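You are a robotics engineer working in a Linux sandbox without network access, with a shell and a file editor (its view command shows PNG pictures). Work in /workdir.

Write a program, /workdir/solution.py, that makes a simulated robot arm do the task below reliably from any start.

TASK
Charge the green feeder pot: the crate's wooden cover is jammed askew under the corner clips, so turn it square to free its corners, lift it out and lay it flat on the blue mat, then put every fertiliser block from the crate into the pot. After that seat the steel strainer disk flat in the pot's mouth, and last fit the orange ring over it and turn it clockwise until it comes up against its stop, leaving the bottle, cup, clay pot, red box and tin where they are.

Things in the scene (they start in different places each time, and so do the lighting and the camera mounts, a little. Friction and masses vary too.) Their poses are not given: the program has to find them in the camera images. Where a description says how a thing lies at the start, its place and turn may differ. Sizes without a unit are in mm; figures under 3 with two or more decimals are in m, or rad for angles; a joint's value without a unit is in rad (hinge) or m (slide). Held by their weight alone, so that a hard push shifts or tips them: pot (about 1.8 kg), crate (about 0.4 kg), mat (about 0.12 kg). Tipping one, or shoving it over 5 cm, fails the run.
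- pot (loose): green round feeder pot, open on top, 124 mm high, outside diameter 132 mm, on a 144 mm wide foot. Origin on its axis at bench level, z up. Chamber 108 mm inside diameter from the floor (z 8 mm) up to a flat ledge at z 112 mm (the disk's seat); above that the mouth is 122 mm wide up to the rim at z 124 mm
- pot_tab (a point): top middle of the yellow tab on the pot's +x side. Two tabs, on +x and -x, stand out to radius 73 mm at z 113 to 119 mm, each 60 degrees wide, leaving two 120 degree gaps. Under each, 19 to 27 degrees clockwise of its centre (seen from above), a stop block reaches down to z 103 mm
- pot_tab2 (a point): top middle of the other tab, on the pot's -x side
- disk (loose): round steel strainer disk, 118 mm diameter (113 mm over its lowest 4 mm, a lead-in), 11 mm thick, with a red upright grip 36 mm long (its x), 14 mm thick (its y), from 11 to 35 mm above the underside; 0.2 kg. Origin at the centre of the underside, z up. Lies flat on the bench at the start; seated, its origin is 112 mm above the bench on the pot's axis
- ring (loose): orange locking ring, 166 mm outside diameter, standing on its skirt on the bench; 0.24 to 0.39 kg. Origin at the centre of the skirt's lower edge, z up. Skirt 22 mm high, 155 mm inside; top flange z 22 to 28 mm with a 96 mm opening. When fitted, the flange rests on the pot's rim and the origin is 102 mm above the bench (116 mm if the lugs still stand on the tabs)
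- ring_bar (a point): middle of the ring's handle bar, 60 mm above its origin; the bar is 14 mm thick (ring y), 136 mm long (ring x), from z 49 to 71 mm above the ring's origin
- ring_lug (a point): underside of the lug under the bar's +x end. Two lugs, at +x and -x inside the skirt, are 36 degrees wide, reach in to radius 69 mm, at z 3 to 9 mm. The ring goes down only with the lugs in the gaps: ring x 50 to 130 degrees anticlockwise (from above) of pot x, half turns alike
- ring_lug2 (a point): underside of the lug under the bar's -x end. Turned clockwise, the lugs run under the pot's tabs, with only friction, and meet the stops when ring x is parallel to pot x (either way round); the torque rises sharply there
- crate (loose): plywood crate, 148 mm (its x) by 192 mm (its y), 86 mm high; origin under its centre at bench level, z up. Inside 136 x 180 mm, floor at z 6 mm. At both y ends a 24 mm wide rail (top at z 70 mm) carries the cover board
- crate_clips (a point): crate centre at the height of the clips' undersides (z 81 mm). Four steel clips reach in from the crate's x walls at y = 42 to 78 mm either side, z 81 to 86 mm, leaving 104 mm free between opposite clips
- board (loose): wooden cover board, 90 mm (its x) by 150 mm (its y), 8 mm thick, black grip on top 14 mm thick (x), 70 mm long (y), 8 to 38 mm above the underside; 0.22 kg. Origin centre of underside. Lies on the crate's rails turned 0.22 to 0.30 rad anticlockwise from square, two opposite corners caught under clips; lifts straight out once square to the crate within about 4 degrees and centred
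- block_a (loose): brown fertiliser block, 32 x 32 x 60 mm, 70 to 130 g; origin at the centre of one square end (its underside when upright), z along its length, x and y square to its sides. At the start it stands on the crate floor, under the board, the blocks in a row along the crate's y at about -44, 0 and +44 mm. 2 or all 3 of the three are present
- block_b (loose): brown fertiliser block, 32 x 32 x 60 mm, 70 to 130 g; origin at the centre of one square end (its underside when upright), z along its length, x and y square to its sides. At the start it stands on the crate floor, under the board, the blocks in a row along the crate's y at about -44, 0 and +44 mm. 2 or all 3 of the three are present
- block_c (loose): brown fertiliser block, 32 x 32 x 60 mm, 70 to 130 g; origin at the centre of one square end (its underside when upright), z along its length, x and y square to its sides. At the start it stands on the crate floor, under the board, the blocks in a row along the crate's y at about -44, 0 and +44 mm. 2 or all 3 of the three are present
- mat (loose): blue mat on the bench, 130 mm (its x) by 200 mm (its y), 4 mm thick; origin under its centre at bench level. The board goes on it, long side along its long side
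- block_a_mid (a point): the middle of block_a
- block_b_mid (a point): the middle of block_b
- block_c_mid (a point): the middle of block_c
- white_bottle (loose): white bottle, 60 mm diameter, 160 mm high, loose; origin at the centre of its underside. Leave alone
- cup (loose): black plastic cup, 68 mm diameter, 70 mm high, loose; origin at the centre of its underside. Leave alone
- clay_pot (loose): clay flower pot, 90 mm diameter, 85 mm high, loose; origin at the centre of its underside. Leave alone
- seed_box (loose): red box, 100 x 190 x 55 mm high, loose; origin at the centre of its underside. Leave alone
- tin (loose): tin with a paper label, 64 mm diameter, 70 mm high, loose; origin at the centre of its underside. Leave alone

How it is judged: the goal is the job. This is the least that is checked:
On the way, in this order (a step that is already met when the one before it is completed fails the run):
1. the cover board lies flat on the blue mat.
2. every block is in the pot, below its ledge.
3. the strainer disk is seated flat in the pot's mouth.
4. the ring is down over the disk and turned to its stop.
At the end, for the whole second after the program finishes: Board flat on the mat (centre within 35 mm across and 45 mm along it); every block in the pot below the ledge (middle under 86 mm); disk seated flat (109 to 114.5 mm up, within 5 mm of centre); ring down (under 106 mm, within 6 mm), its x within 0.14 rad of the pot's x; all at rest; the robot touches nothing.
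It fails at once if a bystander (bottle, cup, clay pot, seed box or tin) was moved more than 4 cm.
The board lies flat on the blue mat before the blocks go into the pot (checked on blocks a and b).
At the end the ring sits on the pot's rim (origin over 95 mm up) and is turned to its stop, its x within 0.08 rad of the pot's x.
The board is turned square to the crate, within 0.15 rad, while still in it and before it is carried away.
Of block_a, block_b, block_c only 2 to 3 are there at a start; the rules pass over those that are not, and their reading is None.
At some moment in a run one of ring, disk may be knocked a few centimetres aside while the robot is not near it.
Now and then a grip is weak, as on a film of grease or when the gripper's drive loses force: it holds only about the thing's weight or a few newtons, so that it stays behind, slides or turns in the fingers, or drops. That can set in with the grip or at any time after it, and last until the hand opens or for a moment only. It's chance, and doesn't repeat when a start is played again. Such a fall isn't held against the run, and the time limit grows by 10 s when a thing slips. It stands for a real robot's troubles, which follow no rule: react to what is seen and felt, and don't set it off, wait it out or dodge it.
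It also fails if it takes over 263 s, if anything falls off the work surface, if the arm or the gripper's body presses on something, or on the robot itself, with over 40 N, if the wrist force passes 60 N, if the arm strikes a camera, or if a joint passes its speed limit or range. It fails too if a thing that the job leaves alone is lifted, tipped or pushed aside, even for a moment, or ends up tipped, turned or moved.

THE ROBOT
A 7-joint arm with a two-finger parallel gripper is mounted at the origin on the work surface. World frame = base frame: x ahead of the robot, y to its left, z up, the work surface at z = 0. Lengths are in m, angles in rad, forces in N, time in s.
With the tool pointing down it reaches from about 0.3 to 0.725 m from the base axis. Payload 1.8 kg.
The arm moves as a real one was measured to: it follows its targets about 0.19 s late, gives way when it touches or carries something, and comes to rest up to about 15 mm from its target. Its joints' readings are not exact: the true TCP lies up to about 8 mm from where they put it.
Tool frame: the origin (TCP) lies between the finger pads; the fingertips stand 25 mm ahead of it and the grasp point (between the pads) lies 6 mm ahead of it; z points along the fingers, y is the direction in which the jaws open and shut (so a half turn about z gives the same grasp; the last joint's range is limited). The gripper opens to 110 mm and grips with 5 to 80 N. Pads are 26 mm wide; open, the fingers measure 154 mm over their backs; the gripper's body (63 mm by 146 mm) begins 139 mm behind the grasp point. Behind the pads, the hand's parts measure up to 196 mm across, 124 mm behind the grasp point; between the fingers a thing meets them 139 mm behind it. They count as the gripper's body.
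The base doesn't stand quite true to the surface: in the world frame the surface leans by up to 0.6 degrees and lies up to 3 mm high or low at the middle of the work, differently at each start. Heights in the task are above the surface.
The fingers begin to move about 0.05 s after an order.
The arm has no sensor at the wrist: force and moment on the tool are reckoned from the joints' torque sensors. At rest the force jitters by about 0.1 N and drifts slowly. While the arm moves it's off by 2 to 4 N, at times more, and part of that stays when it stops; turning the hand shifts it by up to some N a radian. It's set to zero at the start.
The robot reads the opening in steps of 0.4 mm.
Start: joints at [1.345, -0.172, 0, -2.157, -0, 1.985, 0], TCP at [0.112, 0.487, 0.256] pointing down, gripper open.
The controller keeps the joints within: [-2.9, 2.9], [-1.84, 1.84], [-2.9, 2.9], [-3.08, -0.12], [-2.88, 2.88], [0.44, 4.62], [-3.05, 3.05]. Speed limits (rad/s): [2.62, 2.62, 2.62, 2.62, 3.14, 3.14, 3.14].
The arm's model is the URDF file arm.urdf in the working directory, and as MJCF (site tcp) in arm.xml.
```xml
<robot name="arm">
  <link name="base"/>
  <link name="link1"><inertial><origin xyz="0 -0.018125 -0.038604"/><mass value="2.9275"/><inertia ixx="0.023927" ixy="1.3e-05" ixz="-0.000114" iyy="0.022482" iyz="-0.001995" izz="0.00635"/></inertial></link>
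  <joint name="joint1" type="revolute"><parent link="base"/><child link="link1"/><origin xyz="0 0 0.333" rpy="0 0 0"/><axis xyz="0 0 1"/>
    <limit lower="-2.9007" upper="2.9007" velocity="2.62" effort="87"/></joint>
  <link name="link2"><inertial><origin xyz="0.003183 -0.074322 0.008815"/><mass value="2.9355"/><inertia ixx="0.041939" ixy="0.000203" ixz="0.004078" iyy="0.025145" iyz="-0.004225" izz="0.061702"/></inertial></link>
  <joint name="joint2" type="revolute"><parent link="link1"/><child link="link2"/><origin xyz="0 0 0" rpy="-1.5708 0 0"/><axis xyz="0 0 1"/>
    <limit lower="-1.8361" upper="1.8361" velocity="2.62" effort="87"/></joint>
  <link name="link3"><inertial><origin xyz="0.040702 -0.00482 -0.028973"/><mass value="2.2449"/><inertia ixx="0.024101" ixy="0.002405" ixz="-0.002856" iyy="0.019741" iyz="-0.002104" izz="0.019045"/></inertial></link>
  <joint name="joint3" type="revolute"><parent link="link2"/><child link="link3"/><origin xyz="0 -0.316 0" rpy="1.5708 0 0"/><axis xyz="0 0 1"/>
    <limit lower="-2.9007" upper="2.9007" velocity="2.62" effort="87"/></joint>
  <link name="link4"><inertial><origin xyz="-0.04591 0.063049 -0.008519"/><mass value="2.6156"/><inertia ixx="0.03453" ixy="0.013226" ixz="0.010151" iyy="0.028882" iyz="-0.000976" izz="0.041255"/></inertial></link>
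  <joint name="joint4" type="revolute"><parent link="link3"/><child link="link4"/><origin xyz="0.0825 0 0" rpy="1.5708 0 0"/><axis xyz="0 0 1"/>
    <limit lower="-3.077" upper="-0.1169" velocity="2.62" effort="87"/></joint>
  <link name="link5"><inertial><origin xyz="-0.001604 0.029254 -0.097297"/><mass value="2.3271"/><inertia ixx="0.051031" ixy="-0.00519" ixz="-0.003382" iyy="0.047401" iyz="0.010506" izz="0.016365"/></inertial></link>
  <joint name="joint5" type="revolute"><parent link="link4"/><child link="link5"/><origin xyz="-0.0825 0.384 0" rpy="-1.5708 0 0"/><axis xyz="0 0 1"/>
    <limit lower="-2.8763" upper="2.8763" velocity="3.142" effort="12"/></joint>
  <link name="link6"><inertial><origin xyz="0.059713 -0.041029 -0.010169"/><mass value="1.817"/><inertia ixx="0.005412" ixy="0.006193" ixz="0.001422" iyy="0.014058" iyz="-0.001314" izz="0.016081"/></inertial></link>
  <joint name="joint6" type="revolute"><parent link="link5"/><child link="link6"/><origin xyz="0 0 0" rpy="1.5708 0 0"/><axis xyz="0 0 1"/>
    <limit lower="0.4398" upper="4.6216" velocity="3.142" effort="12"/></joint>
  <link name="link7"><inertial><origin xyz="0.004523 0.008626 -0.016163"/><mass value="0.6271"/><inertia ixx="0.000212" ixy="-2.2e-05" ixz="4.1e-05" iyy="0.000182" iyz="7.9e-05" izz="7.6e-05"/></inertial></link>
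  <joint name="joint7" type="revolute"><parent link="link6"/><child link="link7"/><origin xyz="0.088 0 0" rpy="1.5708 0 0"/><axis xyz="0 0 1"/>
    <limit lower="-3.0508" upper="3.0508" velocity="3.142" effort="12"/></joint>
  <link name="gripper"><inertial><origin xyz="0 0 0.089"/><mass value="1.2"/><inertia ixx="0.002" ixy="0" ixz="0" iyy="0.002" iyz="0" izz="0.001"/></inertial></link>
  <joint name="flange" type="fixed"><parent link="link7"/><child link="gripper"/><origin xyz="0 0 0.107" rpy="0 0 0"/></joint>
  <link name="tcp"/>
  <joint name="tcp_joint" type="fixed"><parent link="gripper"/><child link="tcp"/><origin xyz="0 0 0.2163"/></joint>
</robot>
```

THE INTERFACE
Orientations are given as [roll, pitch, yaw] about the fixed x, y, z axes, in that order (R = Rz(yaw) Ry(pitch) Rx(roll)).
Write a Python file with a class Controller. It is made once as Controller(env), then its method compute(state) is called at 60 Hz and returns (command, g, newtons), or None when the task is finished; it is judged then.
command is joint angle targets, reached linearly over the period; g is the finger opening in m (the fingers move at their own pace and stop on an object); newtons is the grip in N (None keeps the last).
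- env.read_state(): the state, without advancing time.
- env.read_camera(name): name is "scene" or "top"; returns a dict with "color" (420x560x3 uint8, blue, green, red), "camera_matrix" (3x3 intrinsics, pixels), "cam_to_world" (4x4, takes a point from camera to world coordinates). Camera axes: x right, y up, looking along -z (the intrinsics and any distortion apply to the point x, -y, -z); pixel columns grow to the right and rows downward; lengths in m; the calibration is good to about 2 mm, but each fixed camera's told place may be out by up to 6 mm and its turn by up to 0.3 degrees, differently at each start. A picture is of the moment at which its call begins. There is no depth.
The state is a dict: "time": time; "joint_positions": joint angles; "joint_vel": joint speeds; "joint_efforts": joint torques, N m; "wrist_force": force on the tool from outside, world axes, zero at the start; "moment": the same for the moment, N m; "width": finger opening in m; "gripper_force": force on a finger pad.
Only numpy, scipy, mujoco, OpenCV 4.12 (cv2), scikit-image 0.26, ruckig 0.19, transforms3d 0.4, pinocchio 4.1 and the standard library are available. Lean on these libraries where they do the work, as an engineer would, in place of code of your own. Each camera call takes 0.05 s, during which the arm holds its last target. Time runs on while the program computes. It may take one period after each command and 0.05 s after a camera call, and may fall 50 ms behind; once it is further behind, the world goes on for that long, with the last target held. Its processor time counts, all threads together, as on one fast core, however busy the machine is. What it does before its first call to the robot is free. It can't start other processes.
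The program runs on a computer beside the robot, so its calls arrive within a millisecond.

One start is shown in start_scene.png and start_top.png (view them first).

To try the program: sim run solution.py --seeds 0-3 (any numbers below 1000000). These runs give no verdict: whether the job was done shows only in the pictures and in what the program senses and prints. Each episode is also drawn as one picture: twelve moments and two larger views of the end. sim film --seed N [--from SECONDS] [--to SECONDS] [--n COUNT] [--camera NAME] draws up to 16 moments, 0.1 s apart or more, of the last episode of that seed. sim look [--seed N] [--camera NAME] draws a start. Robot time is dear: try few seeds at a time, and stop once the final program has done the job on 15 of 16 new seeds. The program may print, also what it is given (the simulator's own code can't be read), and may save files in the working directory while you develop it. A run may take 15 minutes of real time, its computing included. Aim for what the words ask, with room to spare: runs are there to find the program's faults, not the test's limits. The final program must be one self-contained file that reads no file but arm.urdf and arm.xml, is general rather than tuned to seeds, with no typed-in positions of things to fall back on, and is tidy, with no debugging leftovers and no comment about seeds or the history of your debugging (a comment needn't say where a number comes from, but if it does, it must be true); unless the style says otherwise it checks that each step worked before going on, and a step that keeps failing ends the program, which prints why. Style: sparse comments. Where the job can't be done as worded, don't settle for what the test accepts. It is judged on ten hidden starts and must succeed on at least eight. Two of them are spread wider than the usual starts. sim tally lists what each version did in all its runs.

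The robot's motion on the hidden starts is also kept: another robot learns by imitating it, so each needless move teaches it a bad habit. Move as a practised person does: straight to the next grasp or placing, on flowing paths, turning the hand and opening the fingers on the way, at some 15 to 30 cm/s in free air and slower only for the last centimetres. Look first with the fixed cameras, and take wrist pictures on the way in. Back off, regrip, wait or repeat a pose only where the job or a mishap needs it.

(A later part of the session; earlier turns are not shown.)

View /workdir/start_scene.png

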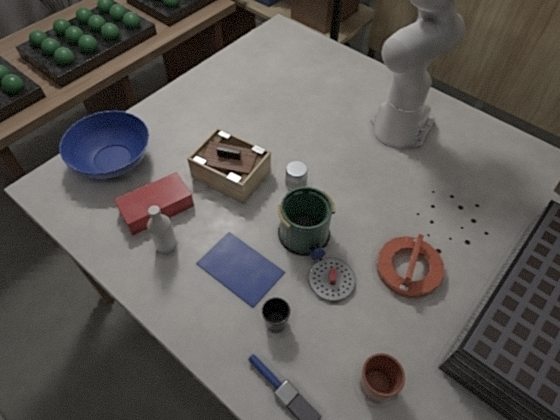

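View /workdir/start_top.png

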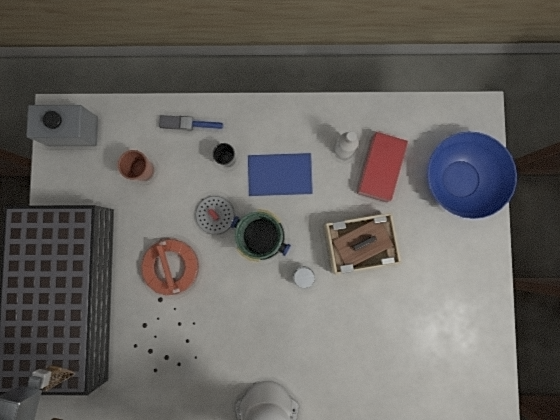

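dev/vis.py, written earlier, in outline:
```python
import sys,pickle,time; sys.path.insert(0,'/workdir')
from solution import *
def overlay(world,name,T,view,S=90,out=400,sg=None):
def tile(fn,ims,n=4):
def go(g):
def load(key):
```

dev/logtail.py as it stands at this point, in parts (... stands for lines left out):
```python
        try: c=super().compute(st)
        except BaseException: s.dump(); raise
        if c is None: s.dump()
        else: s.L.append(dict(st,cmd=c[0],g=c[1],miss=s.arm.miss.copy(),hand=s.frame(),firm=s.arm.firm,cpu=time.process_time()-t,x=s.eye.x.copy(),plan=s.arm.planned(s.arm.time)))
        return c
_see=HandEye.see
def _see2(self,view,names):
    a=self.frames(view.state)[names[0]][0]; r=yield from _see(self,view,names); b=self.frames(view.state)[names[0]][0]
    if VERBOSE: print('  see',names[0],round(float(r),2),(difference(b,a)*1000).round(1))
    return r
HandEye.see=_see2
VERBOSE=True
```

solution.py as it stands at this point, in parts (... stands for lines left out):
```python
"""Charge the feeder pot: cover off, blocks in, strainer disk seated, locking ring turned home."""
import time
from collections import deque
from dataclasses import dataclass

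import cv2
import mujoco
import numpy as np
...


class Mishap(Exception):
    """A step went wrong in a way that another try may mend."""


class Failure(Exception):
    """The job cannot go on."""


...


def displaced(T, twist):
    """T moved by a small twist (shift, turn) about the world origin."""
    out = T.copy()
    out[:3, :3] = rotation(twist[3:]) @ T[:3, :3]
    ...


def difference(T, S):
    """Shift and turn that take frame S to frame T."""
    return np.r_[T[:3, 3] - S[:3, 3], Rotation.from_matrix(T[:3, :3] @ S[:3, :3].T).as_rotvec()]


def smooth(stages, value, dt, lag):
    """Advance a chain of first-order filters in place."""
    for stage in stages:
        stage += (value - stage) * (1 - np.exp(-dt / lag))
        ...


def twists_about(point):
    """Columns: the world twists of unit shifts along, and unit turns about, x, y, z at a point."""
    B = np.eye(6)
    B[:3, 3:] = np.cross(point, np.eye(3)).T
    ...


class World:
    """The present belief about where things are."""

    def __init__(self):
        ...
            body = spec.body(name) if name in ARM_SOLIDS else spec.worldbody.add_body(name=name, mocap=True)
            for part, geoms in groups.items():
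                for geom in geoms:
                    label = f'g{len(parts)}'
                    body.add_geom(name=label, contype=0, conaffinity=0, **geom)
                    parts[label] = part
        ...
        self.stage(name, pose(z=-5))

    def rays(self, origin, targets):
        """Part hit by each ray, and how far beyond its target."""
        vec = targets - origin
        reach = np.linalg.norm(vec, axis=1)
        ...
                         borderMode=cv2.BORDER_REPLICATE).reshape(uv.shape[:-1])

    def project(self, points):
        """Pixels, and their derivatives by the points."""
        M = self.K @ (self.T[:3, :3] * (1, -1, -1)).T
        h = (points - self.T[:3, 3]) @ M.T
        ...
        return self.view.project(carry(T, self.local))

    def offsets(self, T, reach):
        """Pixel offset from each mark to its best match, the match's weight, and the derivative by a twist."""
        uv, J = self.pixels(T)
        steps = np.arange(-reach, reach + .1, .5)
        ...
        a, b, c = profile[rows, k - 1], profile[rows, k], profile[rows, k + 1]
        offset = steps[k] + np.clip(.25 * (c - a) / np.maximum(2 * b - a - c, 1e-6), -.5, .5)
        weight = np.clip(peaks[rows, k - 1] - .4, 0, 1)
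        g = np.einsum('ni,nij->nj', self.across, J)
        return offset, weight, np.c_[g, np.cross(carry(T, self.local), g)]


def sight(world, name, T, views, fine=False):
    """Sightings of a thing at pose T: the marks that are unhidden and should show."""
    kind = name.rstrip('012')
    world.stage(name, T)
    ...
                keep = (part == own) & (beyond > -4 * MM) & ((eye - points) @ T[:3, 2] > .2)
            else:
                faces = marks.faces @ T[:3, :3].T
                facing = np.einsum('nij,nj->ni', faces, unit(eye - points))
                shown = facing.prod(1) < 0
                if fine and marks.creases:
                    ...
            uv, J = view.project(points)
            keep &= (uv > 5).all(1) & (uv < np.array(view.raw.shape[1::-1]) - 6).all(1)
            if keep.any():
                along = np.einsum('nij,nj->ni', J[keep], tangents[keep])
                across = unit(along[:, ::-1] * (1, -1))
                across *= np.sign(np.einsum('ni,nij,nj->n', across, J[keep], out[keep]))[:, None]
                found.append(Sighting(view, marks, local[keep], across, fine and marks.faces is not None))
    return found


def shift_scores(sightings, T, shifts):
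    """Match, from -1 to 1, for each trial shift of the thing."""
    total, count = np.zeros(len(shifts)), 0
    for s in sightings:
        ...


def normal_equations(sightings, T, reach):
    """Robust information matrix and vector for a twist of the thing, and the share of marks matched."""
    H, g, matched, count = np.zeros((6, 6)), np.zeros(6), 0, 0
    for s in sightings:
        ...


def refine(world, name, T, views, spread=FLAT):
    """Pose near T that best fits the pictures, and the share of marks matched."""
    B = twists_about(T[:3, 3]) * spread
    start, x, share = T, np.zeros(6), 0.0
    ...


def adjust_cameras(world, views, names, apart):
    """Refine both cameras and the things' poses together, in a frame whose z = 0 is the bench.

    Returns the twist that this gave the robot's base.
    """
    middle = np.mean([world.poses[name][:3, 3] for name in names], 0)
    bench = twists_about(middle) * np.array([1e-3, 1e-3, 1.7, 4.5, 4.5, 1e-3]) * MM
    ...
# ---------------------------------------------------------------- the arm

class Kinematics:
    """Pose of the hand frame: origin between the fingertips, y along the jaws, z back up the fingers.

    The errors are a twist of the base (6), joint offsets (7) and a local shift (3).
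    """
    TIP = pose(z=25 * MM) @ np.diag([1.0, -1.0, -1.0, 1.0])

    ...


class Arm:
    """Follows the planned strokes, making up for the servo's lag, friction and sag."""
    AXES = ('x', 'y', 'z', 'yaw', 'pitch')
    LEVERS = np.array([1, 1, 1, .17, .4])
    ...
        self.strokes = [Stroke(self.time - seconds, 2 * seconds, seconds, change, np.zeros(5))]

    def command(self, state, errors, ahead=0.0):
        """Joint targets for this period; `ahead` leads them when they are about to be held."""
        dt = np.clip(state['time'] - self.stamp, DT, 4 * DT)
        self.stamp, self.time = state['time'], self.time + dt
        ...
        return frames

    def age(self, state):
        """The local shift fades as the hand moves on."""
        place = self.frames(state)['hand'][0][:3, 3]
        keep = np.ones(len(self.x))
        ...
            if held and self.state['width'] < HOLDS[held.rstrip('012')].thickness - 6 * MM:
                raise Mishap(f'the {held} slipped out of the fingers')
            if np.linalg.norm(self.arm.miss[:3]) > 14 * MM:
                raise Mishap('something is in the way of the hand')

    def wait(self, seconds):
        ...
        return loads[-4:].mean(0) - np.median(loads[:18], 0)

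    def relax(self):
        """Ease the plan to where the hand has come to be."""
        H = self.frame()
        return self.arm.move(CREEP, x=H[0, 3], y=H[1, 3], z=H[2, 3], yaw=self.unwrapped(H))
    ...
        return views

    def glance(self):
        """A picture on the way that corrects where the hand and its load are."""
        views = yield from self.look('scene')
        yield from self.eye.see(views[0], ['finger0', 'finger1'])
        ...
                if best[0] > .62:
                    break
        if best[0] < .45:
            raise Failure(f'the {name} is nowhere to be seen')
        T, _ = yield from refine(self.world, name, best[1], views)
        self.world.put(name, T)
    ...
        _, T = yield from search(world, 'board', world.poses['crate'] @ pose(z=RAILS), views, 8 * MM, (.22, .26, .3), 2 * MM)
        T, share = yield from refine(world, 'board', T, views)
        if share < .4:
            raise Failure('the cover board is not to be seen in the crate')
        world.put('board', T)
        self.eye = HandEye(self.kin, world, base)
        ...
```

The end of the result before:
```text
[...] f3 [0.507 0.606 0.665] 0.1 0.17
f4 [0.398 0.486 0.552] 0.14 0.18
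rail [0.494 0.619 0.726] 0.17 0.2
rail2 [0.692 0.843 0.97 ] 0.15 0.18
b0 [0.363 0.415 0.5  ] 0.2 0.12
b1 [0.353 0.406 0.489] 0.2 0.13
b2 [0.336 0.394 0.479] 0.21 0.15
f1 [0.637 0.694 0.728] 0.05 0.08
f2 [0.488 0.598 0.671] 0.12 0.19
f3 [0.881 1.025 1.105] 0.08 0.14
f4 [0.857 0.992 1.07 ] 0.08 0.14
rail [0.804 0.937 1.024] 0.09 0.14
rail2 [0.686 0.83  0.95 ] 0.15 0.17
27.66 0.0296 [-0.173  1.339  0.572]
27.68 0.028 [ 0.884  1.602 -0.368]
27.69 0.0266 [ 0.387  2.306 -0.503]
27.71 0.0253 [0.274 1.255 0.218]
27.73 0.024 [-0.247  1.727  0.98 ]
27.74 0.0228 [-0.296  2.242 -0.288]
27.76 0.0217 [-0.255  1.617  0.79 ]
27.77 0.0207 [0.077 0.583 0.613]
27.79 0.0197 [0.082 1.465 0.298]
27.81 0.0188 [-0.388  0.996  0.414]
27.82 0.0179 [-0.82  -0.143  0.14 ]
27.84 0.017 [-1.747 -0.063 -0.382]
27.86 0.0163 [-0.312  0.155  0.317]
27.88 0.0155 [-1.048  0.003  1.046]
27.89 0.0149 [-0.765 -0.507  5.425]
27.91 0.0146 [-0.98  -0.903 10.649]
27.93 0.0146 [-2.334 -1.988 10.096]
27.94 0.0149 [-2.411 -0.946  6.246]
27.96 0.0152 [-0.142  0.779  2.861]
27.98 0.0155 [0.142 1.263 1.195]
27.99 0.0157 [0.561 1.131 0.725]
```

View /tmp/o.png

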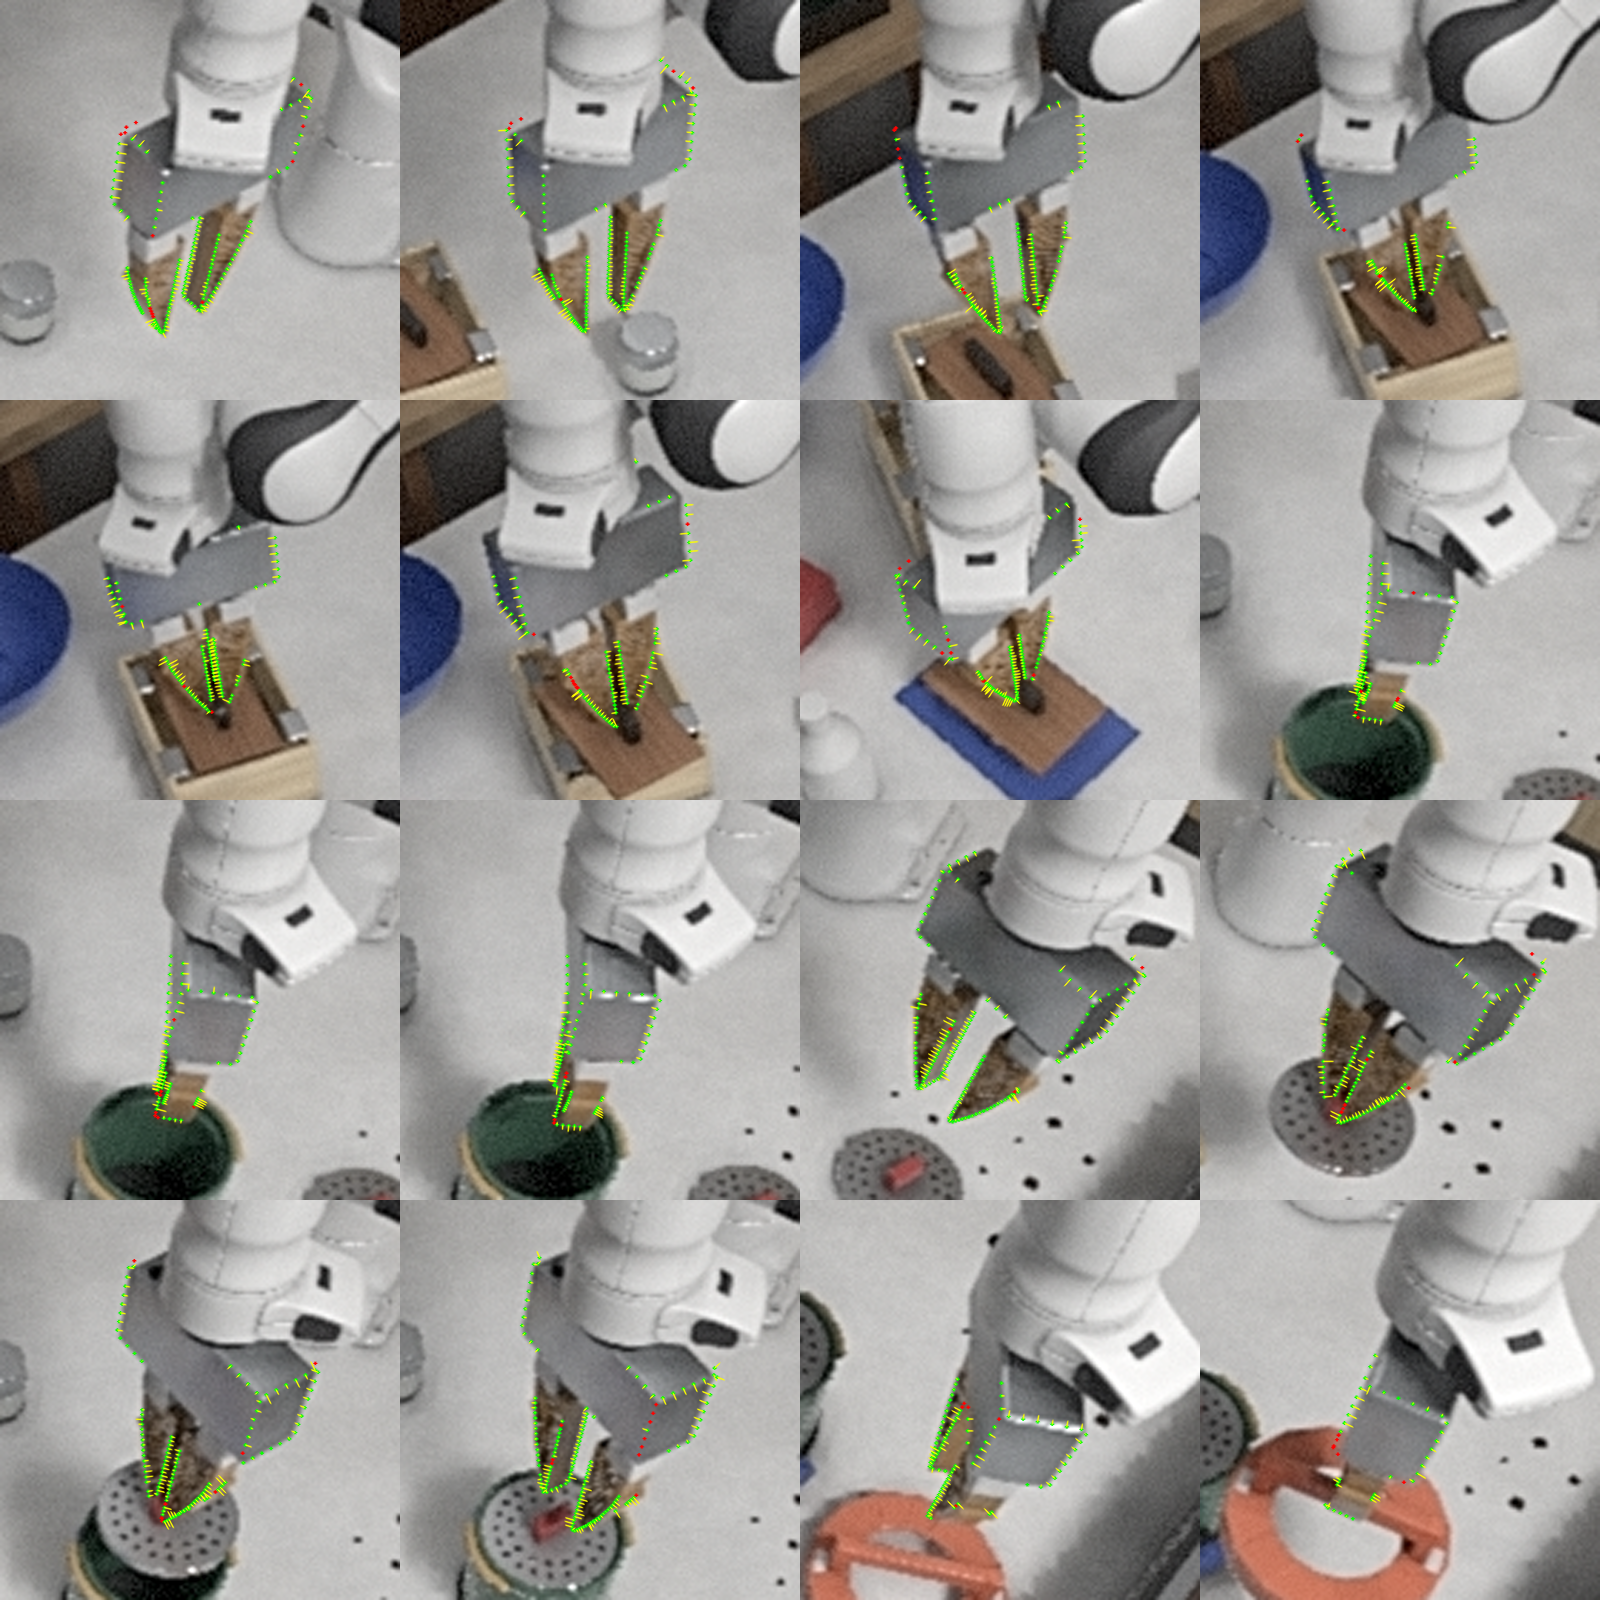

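```bash
cd /workdir; cp solution.py dev/v1.py; cat > solution.py <<'E'
"""Charge the feeder pot: cover off, blocks in, strainer disk seated, locking ring turned home.

Things are located by fitting their outlines to the two fixed cameras. Pictures of the hand, taken on the way,
tie the joint readings to the same frame, whose z = 0 is the bench. The job is a generator that yields once per
control period; long computations yield BUSY so that the arm keeps moving meanwhile.
"""
import time
from collections import deque
from dataclasses import dataclass
from itertools import product

import cv2
import mujoco
import numpy as np
from scipy.linalg import block_diag
from scipy.spatial.transform import Rotation

cv2.setNumThreads(1)

MM = 1e-3
DT = 1 / 60
X, Y, Z = np.eye(3)
BUSY = 'busy'


class Mishap(Exception):
    """A step went wrong in a way that another try may mend."""


class Failure(Exception):
    """The job cannot go on."""


# ---------------------------------------------------------------- geometry

def rotation(vec):
    return cv2.Rodrigues(np.asarray(vec, float))[0]


def pose(x=0.0, y=0.0, z=0.0, yaw=0.0, pitch=0.0, roll=0.0):
    T = np.eye(4)
    T[:3, :3] = rotation(Z * yaw) @ rotation(Y * pitch) @ rotation(X * roll)
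    T[:3, 3] = x, y, z
    return T


def yaw_of(T):
    return np.arctan2(-T[0, 1], T[1, 1])


def tilt_of(T):
    return np.arccos(min(abs(T[2, 2]), 1))


def azimuth(T):
    return np.arctan2(T[1, 3], T[0, 3])


def apart(T, S):
    """Level distance between two frames."""
    return np.linalg.norm(T[:2, 3] - S[:2, 3])


def transform(T, points):
    return points @ T[:3, :3].T + T[:3, 3]


def displaced(T, twist):
    """T moved by a small twist (shift, turn) about the world origin."""
    out = T.copy()
    out[:3, :3] = rotation(twist[3:]) @ T[:3, :3]
    out[:3, 3] += twist[:3] + np.cross(twist[3:], T[:3, 3])
    return out


def difference(T, S):
    """Shift and turn that take frame S to frame T."""
    return np.r_[T[:3, 3] - S[:3, 3], Rotation.from_matrix(T[:3, :3] @ S[:3, :3].T).as_rotvec()]


def twists_about(point):
    """Columns: the world twists of unit shifts along, and unit turns about, x, y, z at a point."""
    B = np.eye(6)
    B[:3, 3:] = np.cross(point, np.eye(3)).T
    return B


def nearest(angle, to, period=np.pi):
    return to + (angle - to + period / 2) % period - period / 2


def unit(v):
    return v / np.linalg.norm(v, axis=-1, keepdims=True)


def polar(radius, angle):
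    return np.stack([radius * np.cos(angle), radius * np.sin(angle)], -1)


def grid(reach, step, *axes):
    k = np.arange(-round(reach / step), round(reach / step) + 1) * step
    axes = np.array(axes or (X, Y))
    return np.array(list(product(k, repeat=len(axes)))) @ axes


def smooth(stages, value, dt, lag):
    """Advance a chain of first-order filters in place."""
    for stage in stages:
        stage += (value - stage) * (1 - np.exp(-dt / lag))
        value = stage


def kind_of(name):
    return name.rstrip('012')


# ---------------------------------------------------------------- what things look like (sizes in mm)

CHANNELS = {'blue': (1, -.5, -.5), 'green': (-.5, 1, -.5), 'yellow': (-1, .5, .5), 'red': (0, -1, 1),
            'warm': (-1, 0, 1), 'cool': (1, 0, -1), 'umber': (.9, -1.9, 1), 'brown': (.89, -1.96, .97),
            'dark': (-.11, -.59, -.3), 'bright': (.11, .59, .3)}
FINGER = np.array([(0, 0), (2.5, 0), (14.3, 25), (24.8, 50), (33, 75), (38.5, 100), (0, 100)])


@dataclass
class Marks:
    """Points on a thing's edges (these have faces), or on lines and spots, that stand out in a colour channel."""
    channel: str
    contrast: float
    points: np.ndarray
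    tangents: np.ndarray
    faces: np.ndarray = None
    part: str = None
    lost_against: tuple = ()
    coarse: bool = True
    fine: bool = True
    creases: bool = True


def rectangle(sx, sy):
    return np.array([(-1, -1), (1, -1), (1, 1), (-1, 1)]) * (sx / 2, sy / 2)


def circle(radius, sides=48):
    return polar(radius, np.arange(sides) * 2 * np.pi / sides)


def prism(polygon, z0, z1, step=7.0):
    """Samples on a prism's edges: point, tangent and the normals of the two faces that meet there."""
    a = np.c_[polygon, np.zeros(len(polygon))]
    b = np.roll(a, -1, 0)
    normals = unit(np.cross(b - a, Z))
    rows = []
    for i, n in enumerate(normals):
        for p, q, other in ((a[i] + Z * z0, b[i] + Z * z0, -Z), (a[i] + Z * z1, b[i] + Z * z1, Z),
                            (a[i] + Z * z0, a[i] + Z * z1, normals[i - 1])):
            count = round(np.linalg.norm(q - p) / step)
            rows += [(p + (q - p) * (k + .5) / count, unit(q - p), n, other) for k in range(count)]
    return np.array(rows)


def hole(polygon, z):
    rows = prism(polygon, z - 1, z)
    rows[:, 2] *= -1
    return rows[rows[:, 3, 2] > .5]


def placed(rows, axes=(X, Y, Z), shift=(0, 0, 0)):
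    rows = rows @ np.array(axes)
    rows[:, 0] += shift
    return rows


def edges(channel, contrast, *shapes, **more):
    rows = np.concatenate(shapes)
    return Marks(channel, contrast, rows[:, 0] * MM, rows[:, 1], rows[:, 2:], **more)


def lines(channel, contrast, xy, z, directions, **more):
    points, tangents = np.c_[xy, np.full(len(xy), z)] * MM, np.c_[directions, np.zeros(len(xy))]
    return Marks(channel, contrast, points, tangents, **more)


def build_marks():
    tab = np.radians(np.r_[-27:28:4.5, 153:208:4.5])
    rim = np.arange(48) * np.pi / 24
    holes = np.r_[circle(46, 20), circle(34, 14)]
    spigots = [placed(prism(circle(19, 16), 82, 94), (Z, s * X, s * Y), (0, 0, 30)) for s in (-1, 1)]
    wall = prism(circle(65.5), 8, 124)
    clips = [placed(prism(rectangle(20, 36), 81, 86), shift=(x, y, 0)) for x in (-62, 62) for y in (-60, 60)]
    reddish = ('finger', 'ring', 'board', 'block', 'grip')
    warm = (*reddish, 'crate')
    return {
        'mat': [edges('blue', .15, prism(rectangle(130, 200), 0, 4, 10))],
        'crate': [edges('warm', .05, prism(rectangle(148, 192), 0, 86, 9), lost_against=warm),
                  edges('bright', .12, hole(rectangle(136, 180), 86)),
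                  edges('cool', .05, *clips, part='clip', lost_against=('none',), fine=False)],
        'board': [edges('red', .04, prism(rectangle(90, 150), 0, 8), lost_against=reddish),
                  edges('cool', .06, prism(rectangle(14, 70), 8, 38, 5), part='handle', lost_against=('handle',))],
        'pot': [edges('dark', .2, wall[wall[:, 0, 2] > 20], prism(circle(72), 0, 8), lost_against=('pot',),
                      creases=False),
                lines('bright', .04, polar(63.5, rim), 124, polar(1, rim + np.pi / 2)),
                edges('blue', .1, *spigots, part='spigot', lost_against=('mat',), creases=False),
                lines('yellow', .02, polar(69.5, tab), 119, polar(1, tab + np.pi / 2), part='tab', fine=False)],
        'disk': [lines('dark', .08, np.r_[holes, holes], 11, np.repeat(np.eye(2), len(holes), 0)),
                 edges('red', .1, prism(rectangle(36, 14), 11, 35, 4), part='grip', lost_against=warm, fine=False)],
        'ring': [edges('warm', .15, prism(circle(84.6, 16), 0, 28, 8), hole(circle(48, 16), 28),
                       prism(rectangle(136, 13), 50, 71, 6), lost_against=warm)],
        'block': [edges('brown', .04, prism(rectangle(32, 32), -30, 30, 5), lost_against=('block', 'finger'))],
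        'body': [edges('cool', .1, prism(rectangle(47, 143), 158, 230, 7), coarse=False)],
        'finger': [edges('warm', .06, placed(prism(FINGER, -12, 12, 5), (Y, Z, X)), lost_against=warm)],
    }


def box(size, centre, turn=0.0):
    return dict(type=mujoco.mjtGeom.mjGEOM_BOX, size=np.array(size) / 2 * MM, pos=np.array(centre) * MM,
                quat=(np.cos(turn / 2), 0, 0, np.sin(turn / 2)))


def cylinder(radius, z0, z1):
    return dict(type=mujoco.mjtGeom.mjGEOM_CYLINDER, size=np.array([radius, (z1 - z0) / 2, 0]) * MM,
                pos=Z * (z0 + z1) / 2 * MM)


def capsule(radius, a, b):
    return dict(type=mujoco.mjtGeom.mjGEOM_CAPSULE, size=(radius * MM, 0, 0), fromto=np.r_[a, b] * MM)


def tube(inner, outer, z0, z1, angles=np.arange(16) * np.pi / 8):
    size = outer - inner, 2 * outer * np.tan(np.pi / 16), z1 - z0
    return [box(size, (*polar((inner + outer) / 2, a), (z0 + z1) / 2), a) for a in angles]


def build_solids():
    """Rough solids by body and part, for lines of sight and clearances."""
    sides = (-1, 1)
    finger = {'finger': [box((24, (t0 + t1) / 2, h1 - h0), (0, (t0 + t1) / 4, (h0 + h1) / 2))
                         for (t0, h0), (t1, h1) in zip(FINGER[1:-2], FINGER[2:-1])],
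              'arm': [box((30, 43, 55), (0, 21.5, 128))]}
    block = {'block': [box((32, 32, 60), (0, 0, 0))]}
    return {
        'link2': {'arm': [capsule(80, (0, 0, 0), (0, -316, 0))]},
        'link3': {'arm': [capsule(75, (82, 60, 0), (82, -60, 0))]},
        'link4': {'arm': [capsule(70, (0, 0, 0), (-82, 130, 0))]},
        'link5': {'arm': [capsule(62, (0, 0, -250), (0, 70, -60)), capsule(60, (0, 80, 0), (0, 0, 0))]},
        'link6': {'arm': [capsule(55, (0, 0, 0), (88, 0, 0))]},
        'link7': {'arm': [cylinder(50, -85, 107), box((60, 66, 36), (42, 42, 82), np.pi / 4)]},
        'body': {'body': [box((48, 144, 72), (0, 0, 194))]},
        'finger0': finger, 'finger1': finger,
        'mat': {'mat': [box((130, 200, 4), (0, 0, 2))]},
        'crate': {'crate': [box((148, 192, 6), (0, 0, 3))]
                  + [box((6, 192, 86), (71 * s, 0, 43)) for s in sides]
                  + [box((148, 6, 86), (0, 93 * s, 43)) for s in sides]
                  + [box((136, 24, 10), (0, 78 * s, 65)) for s in sides],
                  'clip': [box((20, 36, 5.4), (62 * s, 60 * t, 83.5)) for s in sides for t in sides]},
        'board': {'board': [box((90, 150, 8), (0, 0, 4))], 'handle': [box((14, 70, 30), (0, 0, 23))]},
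        'pot': {'pot': [cylinder(72, 0, 8)] + tube(54, 65, 8, 112) + tube(61, 65, 112, 124),
                'tab': tube(66, 73, 113, 119, np.radians([-18, 0, 18, 162, 180, 198])),
                'spigot': [box((38, 12, 38), (0, 88 * s, 30)) for s in sides]
                + [box((28, 16, 28), (0, 74 * s, 30)) for s in sides]},
        'disk': {'disk': [cylinder(59, 0, 11)], 'grip': [box((36, 14, 24), (0, 0, 23))]},
        'ring': {'ring': tube(48, 82.5, 22, 28) + tube(77.5, 82.5, 0, 22) + [box((136, 14, 22), (0, 0, 60))]
                 + [box((14, 14, 22), (61 * s, 0, 39)) for s in sides]},
        'block0': block, 'block1': block, 'block2': block,
    }


class World:
    """The present belief about where things are."""

    def __init__(self):
        spec = mujoco.MjSpec.from_file('arm.xml')
        solids, parts = build_solids(), {}
        loose = [name for name in solids if not name.startswith('link')]
        for name, groups in solids.items():
            body = spec.worldbody.add_body(name=name, mocap=True) if name in loose else spec.body(name)
            for part, geoms in groups.items():
                for geom in geoms:
                    label = f'g{len(parts)}'
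                    body.add_geom(name=label, contype=0, conaffinity=0, **geom)
                    parts[label] = part
        self.model = spec.compile()
        self.data = mujoco.MjData(self.model)
        self.parts = np.array([parts[self.model.geom(i).name] for i in range(self.model.ngeom)] + ['none'])
        self.marks = build_marks()
        self.poses = {}
        for name in loose:
            self.forget(name)

    def stage(self, name, T):
        """Set a solid somewhere for the time being, without changing the belief."""
        i = self.model.body(name).mocapid[0]
        self.data.mocap_pos[i] = T[:3, 3]
        mujoco.mju_mat2Quat(self.data.mocap_quat[i], T[:3, :3].ravel())
        mujoco.mj_kinematics(self.model, self.data)

    def put(self, name, T):
        self.poses[name] = T
        self.stage(name, T)

    def forget(self, name):
        self.poses.pop(name, None)
        self.stage(name, pose(z=-5))

    def rays(self, origin, targets):
        """Part hit by each ray, and how far beyond its target."""
        vec = targets - origin
        reach = np.linalg.norm(vec, axis=1)
        ids, dist = np.empty(len(vec), np.int32), np.empty(len(vec))
        mujoco.mj_multiRay(self.model, self.data, origin, (vec / reach[:, None]).ravel(), None, True, -1,
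                           ids, dist, None, len(vec), 3.0)
        return self.parts[ids], np.where(ids < 0, 1.0, dist - reach)

    def clearance(self, H, opening, but, enough):
        """Least gap, up to `enough`, between the hand at pose H and the known things but one."""
        def geoms(names):
            return np.flatnonzero(np.isin(self.model.geom_bodyid, [self.model.body(n).id for n in names]))
        hand = hand_parts(H, opening)
        for name, T in hand.items():
            self.stage(name, T)
        a, b = geoms(hand), geoms(self.poses.keys() - {but})
        centres, radii = self.data.geom_xpos, self.model.geom_rbound
        near = np.linalg.norm(centres[a, None] - centres[b], axis=2) < radii[a, None] + radii[b] + enough
        return min([enough] + [mujoco.mj_geomDistance(self.model, self.data, a[i], b[j], enough, None)
                               for i, j in np.argwhere(near)])


def hand_parts(H, opening):
    return {'body': H, 'finger0': H @ pose(y=opening / 2), 'finger1': H @ pose(y=-opening / 2, yaw=np.pi)}


# ---------------------------------------------------------------- pictures

MARK_SIGMA = 0.8
FLAT = np.array([20, 20, 1e-3, 1e-3, 1e-3, 300]) * MM
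FREE = np.array([20, 20, 20, 200, 200, 300]) * MM
CELL = 4 * MM
BENCH = np.stack(np.meshgrid(np.arange(.15, .9, CELL), np.arange(-.6, .6, CELL), indexing='ij'), -1)
# Colour channel and level, then the patch's height, inner and outer radius, and a plain annulus that sets it off.
PATCHES = {'mat': ('blue', .15, 4, 0, 65, 104, 117), 'crate': ('warm', .04, 75, 0, 75, 120, 135),
           'pot': ('green', .03, 110, 50, 66, 0, 85), 'ring': ('warm', .25, 28, 50, 82, 0, 98),
           'disk': ('red', .15, 30, 0, 12, 0, 45), 'board': ('red', .06, 8, 0, 48, 88, 100),
           'block': ('umber', .012, 32, 0, 15, 36, 48)}


class View:
    """One picture, scaled so that the bench is white, with its camera's pose and the robot's state."""

    def __init__(self, shot, T, state):
        self.raw, self.K, self.T, self.state = shot['color'], shot['camera_matrix'], T, state
        self.white = np.median(self.raw[100:340:6, 120:440:6].reshape(-1, 3), 0)
        linear = (np.arange(256, dtype=np.float32) / np.float32(self.white.mean())) ** 2
        light = cv2.LUT(cv2.cvtColor(self.raw, cv2.COLOR_BGR2GRAY), linear)
        self.channels = {'light': cv2.GaussianBlur(light, (3, 3), .6)}

    @property
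    def eye(self):
        return self.T[:3, 3]

    def sample(self, channel, uv):
        if channel not in self.channels:
            image = cv2.transform(self.raw.astype(np.float32), (CHANNELS[channel] / self.white)[None])
            self.channels[channel] = cv2.GaussianBlur(image, (5, 5), .7)
        flat = uv.reshape(len(uv), -1, 2).astype(np.float32)
        return cv2.remap(self.channels[channel], flat, None, cv2.INTER_LINEAR,
                         borderMode=cv2.BORDER_REPLICATE).reshape(uv.shape[:-1])

    def project(self, points):
        """Pixels, and their derivatives by the points."""
        M = self.K @ (self.T[:3, :3] * (1, -1, -1)).T
        h = (points - self.eye) @ M.T
        uv = h[..., :2] / h[..., 2:]
        return uv, (M[:2] - uv[..., None] * M[2]) / h[..., 2, None, None]

    def block_coloured(self, uv):
        light = self.sample('bright', uv)
        return (self.sample('umber', uv) > .02 * light) & (self.sample('red', uv) < .15) & (light < .75)


@dataclass
class Sighting:
    """The marks of one kind that a camera should see. Sharp ones are matched by brightness, not by colour."""
    view: View
    marks: Marks
    local: np.ndarray
    across: np.ndarray
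    sharp: bool

    def response(self, uv):
        """How much the picture at uv (mark, trial, 2) looks like each mark."""
        def at(k):
            return self.view.sample('light' if self.sharp else self.marks.channel, uv + k * self.across[:, None])
        if self.sharp:
            inner, outer = at(-.7), at(.7)
            step = {'bright': inner - outer, 'dark': outer - inner}.get(self.marks.channel, np.abs(inner - outer))
            return step / (.06 * np.sqrt(inner + outer + .05))
        raw = at(0) - (at(-2) + at(2)) / 2 if self.marks.faces is None else at(-1.5) - at(1.5)
        return raw / self.marks.contrast

    def pixels(self, T):
        return self.view.project(transform(T, self.local))

    def offsets(self, T, reach):
        """Pixel offset from each mark to its best match, the match's weight, and the derivative by a twist."""
        uv, J = self.pixels(T)
        steps = np.arange(-reach, reach + .1, .5)
        profile = self.response(uv[:, None] + steps[:, None] * self.across[:, None])
        middle = profile[:, 1:-1]
        peaks = np.where((middle > profile[:, :-2]) & (middle >= profile[:, 2:]), middle, 0)
        k, rows = 1 + (peaks / (1 + (2 * steps[1:-1] / reach) ** 2)).argmax(1), np.arange(len(uv))
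        a, b, c = profile[rows, k - 1], profile[rows, k], profile[rows, k + 1]
        offset = steps[k] + np.clip(.25 * (c - a) / np.maximum(2 * b - a - c, 1e-6), -.5, .5)
        g = np.einsum('ni,nij->nj', self.across, J)
        return offset, np.clip(peaks[rows, k - 1] - .4, 0, 1), np.c_[g, np.cross(transform(T, self.local), g)]


def sight(world, name, T, views, fine=False):
    """Sightings of a thing at pose T: the marks that are unhidden and should show."""
    world.stage(name, T)
    found = []
    for view, marks in product(views, world.marks[kind_of(name)]):
        if not (marks.fine if fine else marks.coarse):
            continue
        own = marks.part or kind_of(name)
        local, points, tangents = marks.points, transform(T, marks.points), marks.tangents @ T[:3, :3].T
        to_eye = unit(view.eye - points)
        out = unit(np.cross(tangents, to_eye) + 1e-12)
        if marks.faces is None:
            part, beyond = world.rays(view.eye, points)
            keep = (part == own) & (beyond > -4 * MM) & (to_eye @ T[:3, 2] > .2)
        else:
            faces = marks.faces @ T[:3, :3].T
            facing = np.einsum('nij,nj->ni', faces, to_eye)
            shown = facing.prod(1) < 0
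            if fine and marks.creases:
                shown |= (facing.min(1) > 0) & ((faces[:, 0] * faces[:, 1]).sum(1) < .5)
            shown &= np.abs((tangents * to_eye).sum(1)) < .95
            out *= np.sign(np.einsum('nij,nj->n', faces, out))[:, None]
            local, tangents, points, out = local[shown], tangents[shown], points[shown], out[shown]
            inner, depth = world.rays(view.eye, points - 2 * MM * out)
            outer, beyond = world.rays(view.eye, points + 3 * MM * out)
            confusing = ('tab', 'spigot', 'arm', 'clip', *(() if fine else marks.lost_against))
            keep = (inner == own) & (depth > -35 * MM) & (beyond > -12 * MM) & ~np.isin(outer, confusing)
        uv, J = view.project(points)
        keep &= (uv > 5).all(1) & (uv < np.array(view.raw.shape[1::-1]) - 6).all(1)
        if keep.any():
            along = np.einsum('nij,nj->ni', J[keep], tangents[keep])
            across = unit(along[:, ::-1] * (1, -1))
            across *= np.sign(np.einsum('ni,nij,nj->n', across, J[keep], out[keep]))[:, None]
            found.append(Sighting(view, marks, local[keep], across, fine and marks.faces is not None))
    return found


def count_marks(sightings):
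    return sum(len(s.local) for s in sightings)


def shift_scores(sightings, T, shifts):
    """Match, from -1 to 1, for each trial shift of the thing."""
    total = np.zeros(len(shifts))
    for s in sightings:
        uv, J = s.pixels(T)
        total += np.tanh(s.response(uv[:, None] + shifts @ J.mean(0).T)).sum(0)
    return total / (count_marks(sightings) + 8)


def normal_equations(sightings, T, reach):
    """Robust information matrix and vector for a twist of the thing, and the share of marks matched."""
    H, g, matched = np.zeros((6, 6)), np.zeros(6), 0
    for s in sightings:
        offset, weight, A = s.offsets(T, reach)
        matched += ((weight > .1) & (np.abs(offset) < 1)).sum()
        weight = weight / (1 + (offset / (.35 * reach)) ** 2) ** 2 / MARK_SIGMA ** 2
        H += A.T @ (A * weight[:, None])
        g += A.T @ (weight * offset)
    return H, g, matched / (count_marks(sightings) + 3)


def refine(world, name, T, views, spread=FLAT):
    """Pose near T that best fits the pictures, and the share of marks matched."""
    B = twists_about(T[:3, 3]) * spread
    start, x, share = T, np.zeros(6), 0.0
    for reach, fine in ((3, False), (2, True)):
        sightings = sight(world, name, T, views, fine)
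        for _ in range(3):
            H, g, share = normal_equations(sightings, T, reach)
            x += np.linalg.solve(B.T @ H @ B + np.eye(6), B.T @ g - x)
            T = displaced(start, B @ x)
        yield BUSY
    return T, share


def search(world, name, trials, views, shifts):
    """Best score and pose among trial poses, each with every shift."""
    best = -1.0, trials[0]
    for T in trials:
        scores = shift_scores(sight(world, name, T, views), T, shifts)
        if scores.max() > best[0]:
            best = scores.max(), pose(*shifts[scores.argmax()]) @ T
        yield BUSY
    return best


def turned(T, turns):
    """T turned about its own origin by each rotation vector."""
    return [displaced(T, twists_about(T[:3, 3])[:, 3:] @ turn) for turn in turns]


def spun(T, reach=np.pi / 2, step=np.pi / 24):
    return turned(T, grid(reach, step, Z))


def patches(view, kind, count, lift=0.0):
    """Likeliest places for a thing that stands `lift` above the bench, going by its colour alone."""
    channel, level, height, inner, outer, plain_from, plain_to = PATCHES[kind]
    uv, _ = view.project(np.dstack([BENCH, np.full(BENCH.shape[:2], height * MM + lift)]))
    mask = view.block_coloured(uv) if kind == 'block' else view.sample(channel, uv) > level
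    r = np.hypot(*np.mgrid[-36:37, -36:37]) * CELL / MM
    core = (r >= inner) & (r <= outer)
    rest = ~core & (r >= plain_from) & (r <= plain_to)
    fit = cv2.filter2D(mask.astype(np.float32), -1, core / core.sum() - rest / rest.sum(),
                       borderType=cv2.BORDER_CONSTANT)
    places = []
    while len(places) < count and fit.max() > .25:
        places.append(BENCH[np.unravel_index(fit.argmax(), fit.shape)])
        fit[np.linalg.norm(BENCH - places[-1], axis=2) < min(2.5 * outer, 70) * MM] = 0
    return places


def block_cover(world, name, T, views):
    """Share of a block's visible top that has a block's colour; None if it is hidden."""
    world.stage(name, T)
    lying = tilt_of(T) > np.pi / 4
    long_axis = T[:3, 2] * 2 if lying else T[:3, 0]
    points = T[:3, 3] + Z * (16 if lying else 30) * MM + grid(10 * MM, 4 * MM, long_axis, unit(np.cross(Z, long_axis)))
    seen = []
    for view in views:
        part, beyond = world.rays(view.eye, points)
        seen.extend(view.block_coloured(view.project(points)[0])[(part == 'block') & (beyond > -4 * MM)])
    return np.mean(seen) if len(seen) >= 8 else None


def adjust_cameras(world, views, names, offset):
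    """Refine both cameras and the things' poses together, in a frame whose z = 0 is the bench.

    The second camera starts out shifted by `offset`. Returns the twist that the new frame gives the robot's base.
    """
    middle = np.mean([world.poses[name][:3, 3] for name in names], 0)
    bench = twists_about(middle) * np.array([1e-3, 1e-3, 1.7, 4.5, 4.5, 1e-3]) * MM
    mount_sigma = 2.5 * MM
    mounts = [twists_about(view.eye) * mount_sigma for view in views]
    things = [twists_about(world.poses[name][:3, 3]) * FLAT for name in names]
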